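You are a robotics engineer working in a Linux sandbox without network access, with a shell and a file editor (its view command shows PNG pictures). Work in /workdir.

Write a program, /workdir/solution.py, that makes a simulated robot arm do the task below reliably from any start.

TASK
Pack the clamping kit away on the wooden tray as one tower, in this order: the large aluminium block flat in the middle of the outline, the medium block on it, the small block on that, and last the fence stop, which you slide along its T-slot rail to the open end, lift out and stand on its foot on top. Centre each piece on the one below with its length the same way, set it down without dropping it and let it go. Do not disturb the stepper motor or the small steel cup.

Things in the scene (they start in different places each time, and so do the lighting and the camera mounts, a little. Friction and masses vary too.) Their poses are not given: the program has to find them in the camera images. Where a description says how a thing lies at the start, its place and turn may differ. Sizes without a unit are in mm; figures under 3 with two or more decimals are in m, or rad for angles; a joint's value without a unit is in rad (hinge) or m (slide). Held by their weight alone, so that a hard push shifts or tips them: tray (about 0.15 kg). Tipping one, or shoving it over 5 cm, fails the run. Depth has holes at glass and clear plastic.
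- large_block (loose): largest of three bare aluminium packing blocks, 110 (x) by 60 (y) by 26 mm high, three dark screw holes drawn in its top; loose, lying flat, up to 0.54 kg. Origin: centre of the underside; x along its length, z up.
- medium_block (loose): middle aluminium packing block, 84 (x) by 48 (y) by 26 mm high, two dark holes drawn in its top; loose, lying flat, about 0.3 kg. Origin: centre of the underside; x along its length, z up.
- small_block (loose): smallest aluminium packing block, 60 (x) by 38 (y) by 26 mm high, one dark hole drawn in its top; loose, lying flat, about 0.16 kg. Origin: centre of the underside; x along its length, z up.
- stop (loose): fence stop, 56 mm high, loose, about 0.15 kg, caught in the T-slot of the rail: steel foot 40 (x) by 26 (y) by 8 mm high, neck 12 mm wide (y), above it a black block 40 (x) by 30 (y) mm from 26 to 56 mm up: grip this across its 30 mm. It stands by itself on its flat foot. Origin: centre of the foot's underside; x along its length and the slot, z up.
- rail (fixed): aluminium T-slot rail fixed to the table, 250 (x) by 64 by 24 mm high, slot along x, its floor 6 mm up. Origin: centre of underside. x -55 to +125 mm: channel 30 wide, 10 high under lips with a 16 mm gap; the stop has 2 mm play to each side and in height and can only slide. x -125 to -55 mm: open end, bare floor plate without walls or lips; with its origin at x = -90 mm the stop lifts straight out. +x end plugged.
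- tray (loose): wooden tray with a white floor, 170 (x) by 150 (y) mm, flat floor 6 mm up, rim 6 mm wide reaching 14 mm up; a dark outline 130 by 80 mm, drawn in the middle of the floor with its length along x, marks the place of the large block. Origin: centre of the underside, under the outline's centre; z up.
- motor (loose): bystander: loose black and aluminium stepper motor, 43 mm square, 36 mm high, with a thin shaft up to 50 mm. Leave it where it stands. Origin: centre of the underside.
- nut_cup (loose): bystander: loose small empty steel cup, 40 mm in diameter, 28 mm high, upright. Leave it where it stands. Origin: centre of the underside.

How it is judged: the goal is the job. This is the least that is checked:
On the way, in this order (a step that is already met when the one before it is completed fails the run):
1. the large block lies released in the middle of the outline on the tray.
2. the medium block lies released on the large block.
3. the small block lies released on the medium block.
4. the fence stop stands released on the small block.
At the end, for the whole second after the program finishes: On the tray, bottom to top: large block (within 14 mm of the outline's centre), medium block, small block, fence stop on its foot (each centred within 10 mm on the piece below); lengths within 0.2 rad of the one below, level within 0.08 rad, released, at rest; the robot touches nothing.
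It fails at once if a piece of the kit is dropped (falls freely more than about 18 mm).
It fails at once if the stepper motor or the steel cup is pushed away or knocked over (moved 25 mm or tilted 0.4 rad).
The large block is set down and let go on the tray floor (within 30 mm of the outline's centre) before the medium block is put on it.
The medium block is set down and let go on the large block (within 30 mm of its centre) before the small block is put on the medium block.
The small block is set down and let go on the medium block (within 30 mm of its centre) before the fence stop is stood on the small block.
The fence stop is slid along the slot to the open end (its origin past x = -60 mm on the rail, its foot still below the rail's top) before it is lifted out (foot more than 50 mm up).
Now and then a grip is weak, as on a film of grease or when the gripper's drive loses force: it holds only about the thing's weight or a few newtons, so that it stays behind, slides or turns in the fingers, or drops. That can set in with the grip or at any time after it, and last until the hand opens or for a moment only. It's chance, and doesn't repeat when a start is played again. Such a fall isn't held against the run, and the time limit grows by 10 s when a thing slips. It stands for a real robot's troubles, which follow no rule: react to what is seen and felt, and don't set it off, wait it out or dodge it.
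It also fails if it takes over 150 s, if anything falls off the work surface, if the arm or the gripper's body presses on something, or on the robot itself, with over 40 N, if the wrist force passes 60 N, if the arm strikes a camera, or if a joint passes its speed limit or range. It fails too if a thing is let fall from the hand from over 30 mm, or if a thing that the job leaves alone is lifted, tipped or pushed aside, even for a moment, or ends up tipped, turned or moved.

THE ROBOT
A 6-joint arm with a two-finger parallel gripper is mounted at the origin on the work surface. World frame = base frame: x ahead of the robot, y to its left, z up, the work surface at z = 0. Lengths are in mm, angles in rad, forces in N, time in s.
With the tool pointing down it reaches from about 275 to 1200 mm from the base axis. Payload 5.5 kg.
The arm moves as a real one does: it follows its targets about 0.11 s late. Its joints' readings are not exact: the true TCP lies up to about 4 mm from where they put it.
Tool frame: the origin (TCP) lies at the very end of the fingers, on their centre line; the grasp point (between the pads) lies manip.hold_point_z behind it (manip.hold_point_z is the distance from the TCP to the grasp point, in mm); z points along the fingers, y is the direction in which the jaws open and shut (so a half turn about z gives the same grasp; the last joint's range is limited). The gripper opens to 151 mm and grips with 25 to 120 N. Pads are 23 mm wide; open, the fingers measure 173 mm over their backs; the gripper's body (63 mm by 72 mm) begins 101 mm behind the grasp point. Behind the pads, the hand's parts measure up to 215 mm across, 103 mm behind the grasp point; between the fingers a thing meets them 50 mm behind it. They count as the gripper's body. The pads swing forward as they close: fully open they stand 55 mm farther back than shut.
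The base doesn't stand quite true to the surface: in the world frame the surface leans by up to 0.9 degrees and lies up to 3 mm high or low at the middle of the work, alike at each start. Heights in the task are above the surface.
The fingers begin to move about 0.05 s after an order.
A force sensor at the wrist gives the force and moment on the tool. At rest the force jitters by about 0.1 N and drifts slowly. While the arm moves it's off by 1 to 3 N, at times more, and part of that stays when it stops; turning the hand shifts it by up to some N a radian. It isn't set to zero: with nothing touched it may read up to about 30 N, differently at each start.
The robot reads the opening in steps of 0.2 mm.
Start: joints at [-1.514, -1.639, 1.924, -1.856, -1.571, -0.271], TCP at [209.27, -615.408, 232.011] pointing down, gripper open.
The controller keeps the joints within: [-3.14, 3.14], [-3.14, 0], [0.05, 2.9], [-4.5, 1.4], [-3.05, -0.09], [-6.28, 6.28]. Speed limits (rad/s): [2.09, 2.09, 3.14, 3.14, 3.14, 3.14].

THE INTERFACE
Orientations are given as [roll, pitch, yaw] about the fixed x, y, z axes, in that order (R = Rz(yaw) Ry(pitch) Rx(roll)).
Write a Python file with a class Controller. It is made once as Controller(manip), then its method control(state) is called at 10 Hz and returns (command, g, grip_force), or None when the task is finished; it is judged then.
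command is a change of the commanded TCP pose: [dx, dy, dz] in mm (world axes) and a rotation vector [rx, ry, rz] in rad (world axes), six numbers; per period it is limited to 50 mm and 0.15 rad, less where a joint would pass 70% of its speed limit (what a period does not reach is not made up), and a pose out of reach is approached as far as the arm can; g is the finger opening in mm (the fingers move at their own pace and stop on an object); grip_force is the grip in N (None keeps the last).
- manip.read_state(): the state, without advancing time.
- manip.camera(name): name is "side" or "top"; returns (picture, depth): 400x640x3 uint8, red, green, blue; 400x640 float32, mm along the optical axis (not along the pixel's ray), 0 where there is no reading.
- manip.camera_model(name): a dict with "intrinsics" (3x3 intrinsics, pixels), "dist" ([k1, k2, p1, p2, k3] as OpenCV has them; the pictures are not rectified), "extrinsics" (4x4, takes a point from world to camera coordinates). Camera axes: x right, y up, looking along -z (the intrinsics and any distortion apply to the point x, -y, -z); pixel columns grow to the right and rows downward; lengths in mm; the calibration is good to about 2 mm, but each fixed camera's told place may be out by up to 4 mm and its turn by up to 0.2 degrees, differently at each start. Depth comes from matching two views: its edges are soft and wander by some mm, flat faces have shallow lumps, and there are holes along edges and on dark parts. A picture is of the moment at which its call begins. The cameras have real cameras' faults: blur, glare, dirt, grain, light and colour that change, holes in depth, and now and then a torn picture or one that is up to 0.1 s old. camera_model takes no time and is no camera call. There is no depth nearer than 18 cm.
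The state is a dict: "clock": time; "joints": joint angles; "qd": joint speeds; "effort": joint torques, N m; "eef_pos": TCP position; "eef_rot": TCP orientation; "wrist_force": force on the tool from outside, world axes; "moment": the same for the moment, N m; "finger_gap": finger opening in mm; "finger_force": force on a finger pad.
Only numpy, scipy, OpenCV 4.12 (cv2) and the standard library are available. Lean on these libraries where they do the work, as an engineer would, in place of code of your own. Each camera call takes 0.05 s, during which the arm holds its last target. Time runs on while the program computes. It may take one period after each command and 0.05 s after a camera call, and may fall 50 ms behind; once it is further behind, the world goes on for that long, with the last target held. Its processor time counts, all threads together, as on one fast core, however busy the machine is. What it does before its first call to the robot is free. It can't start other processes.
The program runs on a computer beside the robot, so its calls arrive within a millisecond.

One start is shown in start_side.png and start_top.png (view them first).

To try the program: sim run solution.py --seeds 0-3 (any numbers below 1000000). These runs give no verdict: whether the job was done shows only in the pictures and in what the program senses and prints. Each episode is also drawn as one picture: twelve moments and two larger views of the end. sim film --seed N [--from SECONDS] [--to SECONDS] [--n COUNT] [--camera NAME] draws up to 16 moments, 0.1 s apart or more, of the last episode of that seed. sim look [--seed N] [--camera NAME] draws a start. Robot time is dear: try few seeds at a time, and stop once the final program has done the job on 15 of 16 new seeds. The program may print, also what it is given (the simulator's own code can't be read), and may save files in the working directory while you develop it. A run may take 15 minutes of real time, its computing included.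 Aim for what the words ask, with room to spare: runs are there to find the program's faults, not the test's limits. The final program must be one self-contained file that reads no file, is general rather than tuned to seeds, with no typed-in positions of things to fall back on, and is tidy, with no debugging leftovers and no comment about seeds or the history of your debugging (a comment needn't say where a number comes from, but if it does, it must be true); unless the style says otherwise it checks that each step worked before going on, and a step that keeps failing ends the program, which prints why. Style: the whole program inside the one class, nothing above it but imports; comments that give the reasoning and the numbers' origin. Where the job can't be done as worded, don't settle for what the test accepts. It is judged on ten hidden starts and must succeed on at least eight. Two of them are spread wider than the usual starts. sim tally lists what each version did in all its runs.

View /workdir/start_side.png

View /workdir/start_top.png

```bash
cd /workdir; ls -la; sim --help; sim run --help; sim look --help; sim film --help; nproc; python3 -c "import cv2,scipy,numpy;print(cv2.__version__,scipy.__version__,numpy.__version__)"
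```

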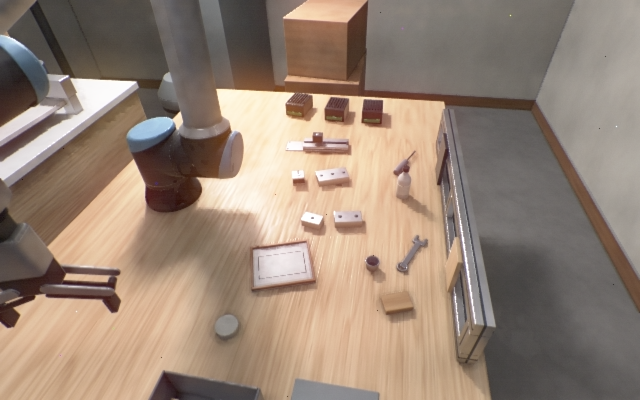

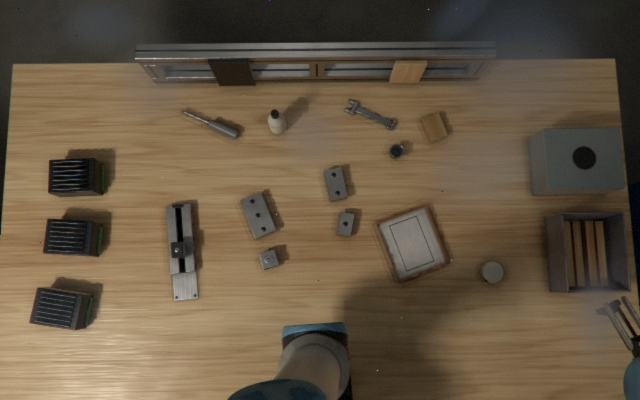

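```text
total 640
drwxr-xr-x  3 agent agent   4096 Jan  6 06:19 .
drwxr-xr-x 23 root  root    4096 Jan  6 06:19 ..
drwxr-xr-x  2 agent agent   4096 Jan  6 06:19 pics
-rw-r--r--  1 agent agent 314248 Jan  1  1970 start_side.png
-rw-r--r--  1 agent agent 327492 Jan  1  1970 start_top.png
usage: sim [-h] {run,look,film,tally} ...

positional arguments:
  {run,look,film,tally}

options:
  -h, --help            show this help message and exit
usage: sim run [-h] [--seeds SEEDS] [--film] program

positional arguments:
  program

options:
  -h, --help     show this help message and exit
  --seeds SEEDS
  --film
usage: sim look [-h] [--seed SEED] [--camera CAMERA]

options:
  -h, --help       show this help message and exit
  --seed SEED
  --camera CAMERA
usage: sim film [-h] [--seed SEED] [--from START] [--to STOP] [--n N]
                [--camera CAMERA]

options:
  -h, --help       show this help message and exit
  --seed SEED
  --from START
  --to STOP
  --n N
  --camera CAMERA
4
4.12.0 1.16.1 2.3.5
```

```bash
cd /workdir; mkdir -p data; cat > cap.py <<'E'
import numpy as np, pickle, os, time
class Controller:
    def __init__(s,m):
        s.m=m; s.n=0; s.fr=[]
    def control(s,st):
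        m=s.m
        if s.n==0:
            print(st, m.hold_point_z, [a for a in dir(m) if not a.startswith('_')])
        for c in ('top','side'):
            s.fr.append((c,)+tuple(m.camera(c)))
        s.n+=1
        if s.n==6:
            k=len(os.listdir('data'))
            pickle.dump(dict(fr=s.fr,mod={c:m.camera_model(c) for c in('top','side')},st=st),open(f'data/c{int(time.time()*1000)}_{os.getpid()}.pkl','wb'))
            print({c:m.camera_model(c) for c in('top','side')})
            return None
        return [0]*6,151,None
E
sim run cap.py --seeds 0-1; ls data pics
```

```text
seed 0: ran (2.4 s)
  peaks (forces smoothed over 0.04 s; joint_speed as a share of its limit): {'wrist_N': 0.03, 'joint_speed': 0.0}
  printed:
    {'clock': 0.0, 'joints': array([-1.51402351, -1.63871278,  1.9242446 , -1.85629097, -1.57079918,
           -0.27106061]), 'qd': array([ 0.00114847, -0.00045384, -0.00174347, -0.00141476, -0.00016892,
           -0.00043612]), 'effort': array([ 3.15525109e-01, -4.06645783e+01, -4.71390732e+01, -4.55285560e+00,
            1.45553875e-02,  1.25492517e-02]), 'eef_pos': array([ 209.25429058, -615.38359659,  231.98800572]), 'eef_rot': array([-3.14158545e+00,  3.65836249e-05, -1.24296290e+00]), 'wrist_force': array([ 2.32165672,  4.32677779, -7.23871232]), 'moment': array([ 0.14445568, -0.00919803,  0.0414778 ]), 'finger_force': 0.0, 'finger_gap': 150.809} 18.0 ['Unreachable', 'camera', 'camera_model', 'hold_point_z', 'read_state']
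    {'top': {'intrinsics': array([[507.11111111,   0.        , 324.72222222],
           [  0.        , 507.11111111, 212.83333333],
           [  0.        ,   0.        ,   1.        ]]), 'dist': array([-0.0007,  0.    ,  0.    ,  0.    ,  0.    ]), 'extrinsics': array([[-5.88935966e-03, -9.99967303e-01,  5.54148927e-03,
            -1.29657197e+01],
           [ 9.90511617e-01, -5.07260250e-03,  1.37335377e-01,
            -5.33294507e+02],
           [-1.37302777e-01,  6.29772693e-03,  9.90509105e-01,
            -1.30185133e+03],
           [ 0.00000000e+00,  0.00000000e+00,  0.00000000e+00,
             1.00000000e+00]])}, 'side': {'intrinsics': array([[363.08333333,   0.        , 323.55      ],
           [  0.        , 362.63333333, 200.54166667],
           [  0.        ,   0.        ,   1.        ]]), 'dist': array([-0.05472,  0.05893, -0.00073,  0.0007 , -0.01938]), 'extrinsics': array([[ 9.82613954e-01,  1.85616373e-01,  4.04710179e-03,
            -5.23429752e+02],
           [-1.25225259e-01,  6.46507620e-01,  7.52559986e-01,
             4.44904397e+01],
           [ 1.37070973e-01, -7.39982743e-01,  6.58511267e-01,
            -1.24775792e+03],
           [ 0.00000000e+00,  0.00000000e+00,  0.00000000e+00,
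             1.00000000e+00]])}}
seed 1: ran (2.4 s)
  peaks (forces smoothed over 0.04 s; joint_speed as a share of its limit): {'wrist_N': 0.03, 'joint_speed': 0.0}
  printed:
    {'clock': 0.0, 'joints': array([-1.51399522, -1.63868685,  1.92420514, -1.85631914, -1.57079119,
           -0.27098577]), 'qd': array([-0.00020233,  0.00049838, -0.00145537, -0.00068308,  0.00358993,
            0.00126828]), 'effort': array([ 3.22375558e-01, -4.07060029e+01, -4.71234381e+01, -4.54816421e+00,
            4.94637491e-02,  2.93309773e-02]), 'eef_pos': array([ 209.27686408, -615.41214197,  232.00150011]), 'eef_rot': array([-3.14158891e+00, -5.72944090e-06, -1.24300945e+00]), 'wrist_force': array([ 0.6069084 , -4.22141498, -1.86920546]), 'moment': array([0.01577418, 0.00219119, 0.00967198]), 'finger_force': 0.0, 'finger_gap': 150.809} 18.0 ['Unreachable', 'camera', 'camera_model', 'hold_point_z', 'read_state']
    {'top': {'intrinsics': array([[507.11111111,   0.        , 324.72222222],
           [  0.        , 507.11111111, 212.83333333],
           [  0.        ,   0.        ,   1.        ]]), 'dist': array([-0.0007,  0.    ,  0.    ,  0.    ,  0.    ]), 'extrinsics': array([[-2.00514796e-02, -9.99798390e-01,  1.05722849e-03,
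             7.67873806e+00],
           [ 9.89289912e-01, -1.96877887e-02,  1.44630085e-01,
            -5.31212411e+02],
           [-1.44580112e-01,  3.94595268e-03,  9.89485230e-01,
            -1.32255586e+03],
           [ 0.00000000e+00,  0.00000000e+00,  0.00000000e+00,
             1.00000000e+00]])}, 'side': {'intrinsics': array([[363.08333333,   0.        , 323.55      ],
           [  0.        , 362.63333333, 200.54166667],
           [  0.        ,   0.        ,   1.        ]]), 'dist': array([-0.05472,  0.05893, -0.00073,  0.0007 , -0.01938]), 'extrinsics': array([[ 9.86326741e-01,  1.62899400e-01, -2.49668912e-02,
            -5.24080773e+02],
           [-9.03555264e-02,  6.61227262e-01,  7.44724369e-01,
             1.89689795e+01],
           [ 1.37823942e-01, -7.32285664e-01,  6.66904992e-01,
            -1.24700125e+03],
           [ 0.00000000e+00,  0.00000000e+00,  0.00000000e+00,
             1.00000000e+00]])}}
seed 0 drawn, picture: /workdir/pics/film_2_0.png
seed 1 drawn, picture: /workdir/pics/film_2_1.png
2 run
data:
c1799216386716_873.pkl
c1799216387130_874.pkl

pics:
film_2_0.png
film_2_1.png
```

```bash
cd /workdir; sed -i '/print(/d; s/if s.n==0:/if 0: pass/' cap.py; rm data/*; for s in $(seq 0 11); do sim run cap.py --seeds $s >/dev/null; mv data/c*.pkl data/s$s.pkl; done; ls data
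cat > v.py <<'E'
import pickle,cv2,numpy as np
ims=[]
for s in range(12):
    d=pickle.load(open(f'data/s{s}.pkl','rb'))
    ims.append(d['fr'][0][1][60:340,100:560,::-1])
cv2.imwrite('a.png',np.vstack([np.hstack(ims[i:i+3]) for i in range(0,12,3)]))
E
python3 v.py
```

View /workdir/a.png

View /workdir/pics/film_2_0.png

```text
s0.pkl
s1.pkl
s10.pkl
s11.pkl
s2.pkl
s3.pkl
s4.pkl
s5.pkl
s6.pkl
s7.pkl
s8.pkl
s9.pkl
```

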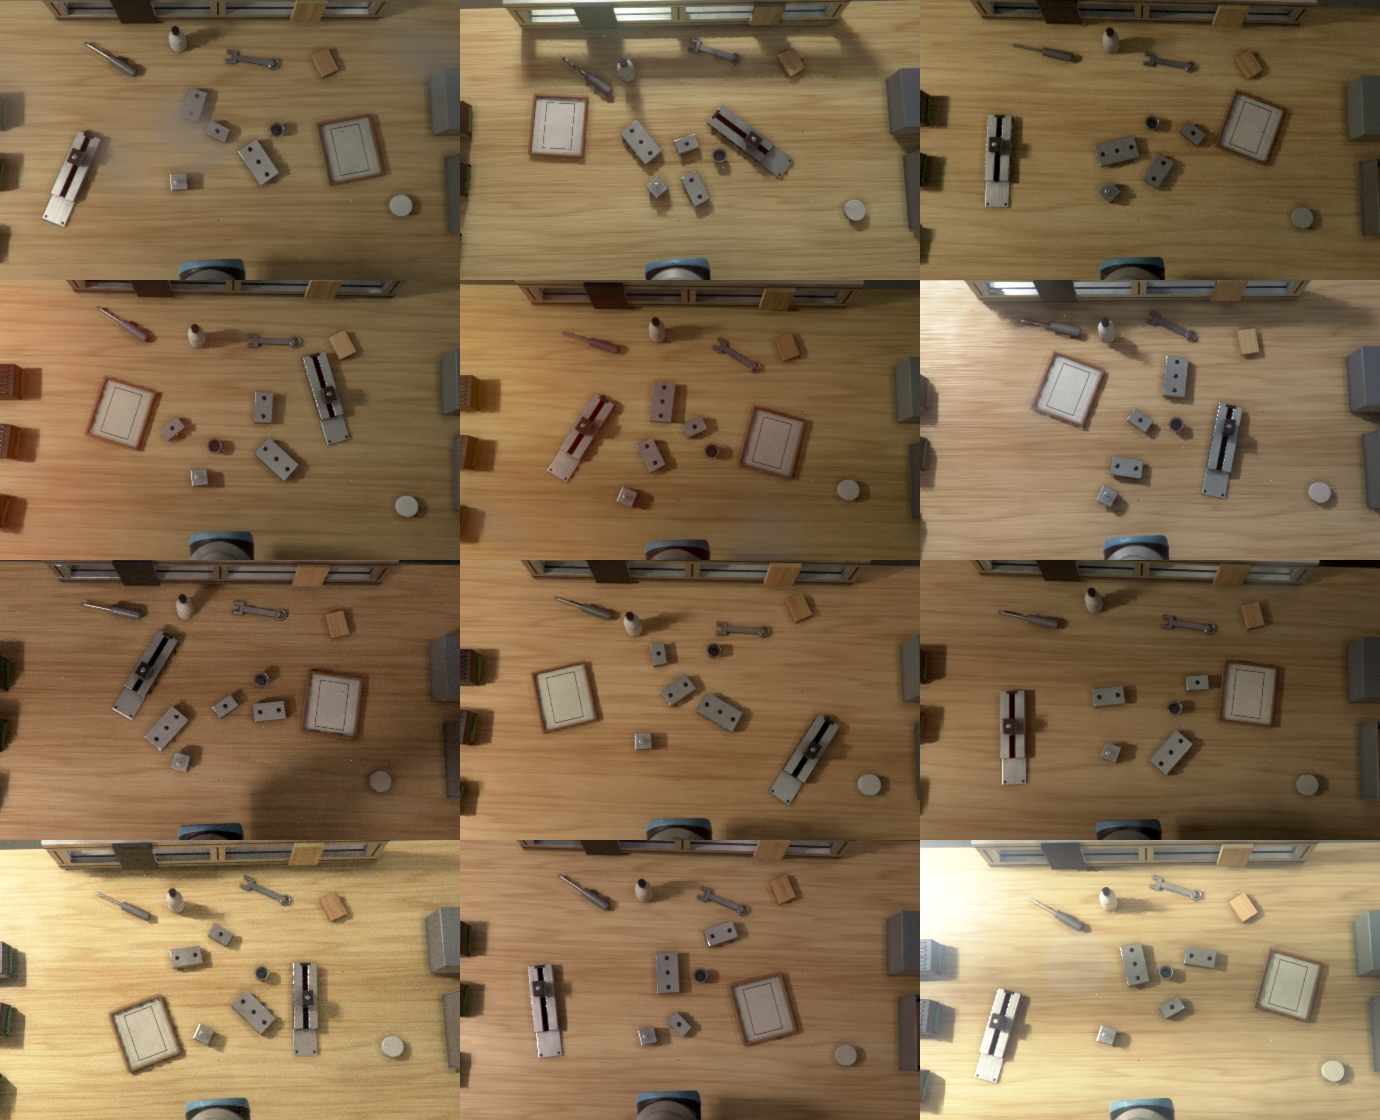

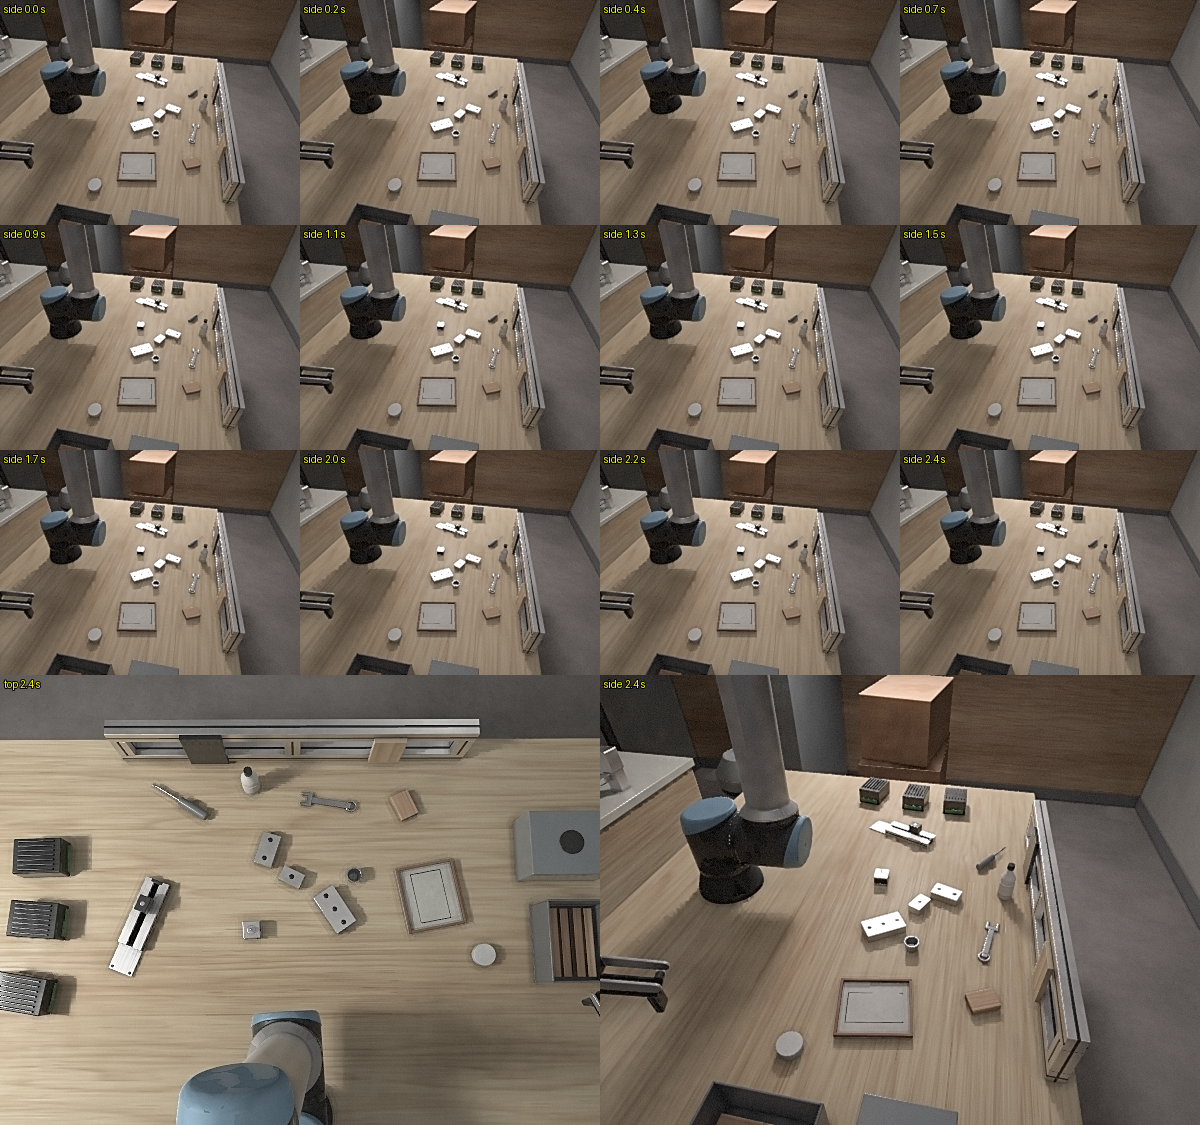

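```bash
cd /workdir; cat > v2.py <<'E'
import pickle,cv2,numpy as np,sys,warnings
warnings.simplefilter('ignore')
def cloud(d,cam):
    m=d['mod'][cam];K=m['intrinsics'];T=np.linalg.inv(m['extrinsics'])
    D=np.array([f[2] for f in d['fr'] if f[0]==cam]);D[D==0]=np.nan
    I=np.median([f[1] for f in d['fr'] if f[0]==cam],0).astype(np.uint8)
    print('temporal sd',np.nanmedian(np.nanstd(D,0)), 'holes',np.isnan(D).mean())
    D=np.nanmedian(D,0)
    u,v=np.meshgrid(np.arange(640.),np.arange(400.))
    r=cv2.undistortPoints(np.stack([u,v],-1).reshape(-1,1,2),K,m['dist']).reshape(400,640,2)
    P=np.stack([r[...,0]*D,-r[...,1]*D,-D],-1)@T[:3,:3].T+T[:3,3]
    print(cam,T[:3,3])
    return P,I
out=[]
for s in map(int,sys.argv[1:]):
    d=pickle.load(open(f'data/s{s}.pkl','rb'))
    for cam,sl in(('top',np.s_[90:310,130:530]),('side',np.s_[100:320,130:530])):
        P,I=cloud(d,cam)
        m=(P[...,0]>300)&(P[...,0]<850)&(abs(P[...,1])<550)&(abs(P[...,2])<15)
        Q=P[m]
        for t in(10,5,3,3):
            A=np.c_[Q[:,:2],np.ones(len(Q))];c=np.linalg.lstsq(A,Q[:,2],rcond=None)[0];r=Q[:,2]-A@c;Q=Q[abs(r)<t]
        print(s,cam,c,c@[550,0,1],r.std())
        H=P[...,2]-P[...,0]*c[0]-P[...,1]*c[1]-c[2]
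        C=cv2.applyColorMap(np.clip((np.nan_to_num(H)+8)*4,0,255).astype(np.uint8),cv2.COLORMAP_TURBO);C[np.isnan(H)]=0
        out.append(cv2.resize(np.hstack([I[sl][...,::-1],C[sl]]),None,fx=2,fy=2,interpolation=0))
cv2.imwrite('a.png',np.vstack(out[:4]))
E
python3 v2.py 0 1 2 3 4 5 6 7
```

View /workdir/a.png

```text
temporal sd 2.977736 holes 0.04758333333333333
top [ 349.41024334   -7.4717827  1362.80764197]
0 top [-0.00362887 -0.00308013  0.38657868] -1.6092974314684116 1.570131937033421
temporal sd 3.2519062 holes 0.04608658854166667
side [ 690.93209687 -854.92560098  790.29929447]
0 side [-7.60838269e-03 -1.47296032e-03  7.75914022e+00] 3.5745297407055343 1.3876019874045495
temporal sd 3.0880153 holes 0.05082682291666667
top [ 334.46177514    2.43753508 1385.47067128]
1 top [-4.65848075e-03  1.16995018e-03  4.60097155e+00] 2.038807135895902 1.5803015525434212
temporal sd 2.8669236 holes 0.04784505208333333
side [ 690.49546035 -840.33149802  804.42002676]
1 side [-0.00466954 -0.00395409  3.1103681 ] 0.5421226868247393 1.4152213956261077
temporal sd 3.0750647 holes 0.052891276041666664
top [ 344.14908591   20.36153515 1388.43712018]
2 top [ 3.33156410e-04 -4.79054856e-03  2.81530298e+00] 2.998539005673726 1.582273256203111
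temporal sd 3.2583008 holes 0.0458046875
side [ 686.29496869 -837.54567301  825.82755399]
2 side [ 3.57549309e-04 -2.79560243e-03 -1.33700165e+00] -1.1403495340651828 1.4346623712829476
temporal sd 3.0242438 holes 0.04575911458333334
top [ 357.41649961    3.44420762 1389.78870285]
3 top [-3.40815744e-03 -6.05725039e-03  6.29834887e+00] 4.423862273420851 1.5849576927670834
temporal sd 2.9481316 holes 0.046966796875
side [ 670.52224601 -832.98952235  790.03831898]
3 side [-2.48824019e-03 -7.16923593e-03  3.27613092e+00] 1.9075988107151631 1.377178424316696
temporal sd 3.1416373 holes 0.04864453125
top [ 335.12360151  -10.35763241 1389.783087  ]
4 top [-0.00535587 -0.00506299 -0.65191458] -3.5976452200634483 1.576164375197223
temporal sd 3.254182 holes 0.049451171875
side [ 706.2748786  -866.72725783  818.9556074 ]
4 side [-4.35545657e-03 -1.03154144e-03  2.80021310e+00] 0.4047119837766848 1.3974494012325247
temporal sd 3.0064228 holes 0.04589908854166667
top [ 343.34435873   14.89817581 1376.73536984]
5 top [-4.29723338e-03 -3.50662657e-03  7.20524660e+00] 4.841768241253771 1.5702842063495455
temporal sd 3.1744328 holes 0.05699153645833333
side [ 674.63711253 -843.42874091  808.82674344]
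5 side [-1.78284348e-03 -1.41768043e-03  1.16745832e+01] 10.694019275777062 1.3848052278271985
temporal sd 3.0039563 holes 0.064248046875
top [ 371.39898579  -11.59491178 1377.7169003 ]
6 top [-1.56125628e-03 -7.83335419e-03  4.13566029e+00] 3.2769693359423697 1.5730333542016501
temporal sd 2.7254505 holes 0.055994140625
side [ 691.94814505 -856.19309662  801.98715163]
6 side [-1.13412529e-03 -3.83456122e-03 -1.49680862e+00] -2.1205775316715108 1.4119845478749968
temporal sd 3.0363963 holes 0.04429622395833333
top [ 331.69977138   -5.99928182 1369.01324194]
7 top [-0.00166413 -0.00472131 -0.16974026] -1.0850097859520083 1.568843846284444
temporal sd 3.1921248 holes 0.04706901041666667
side [ 673.0522021  -860.22109063  809.60273252]
7 side [-4.30120315e-03 -3.45203383e-03  6.11526763e+00] 3.7496058985566223 1.4261262373919121
```

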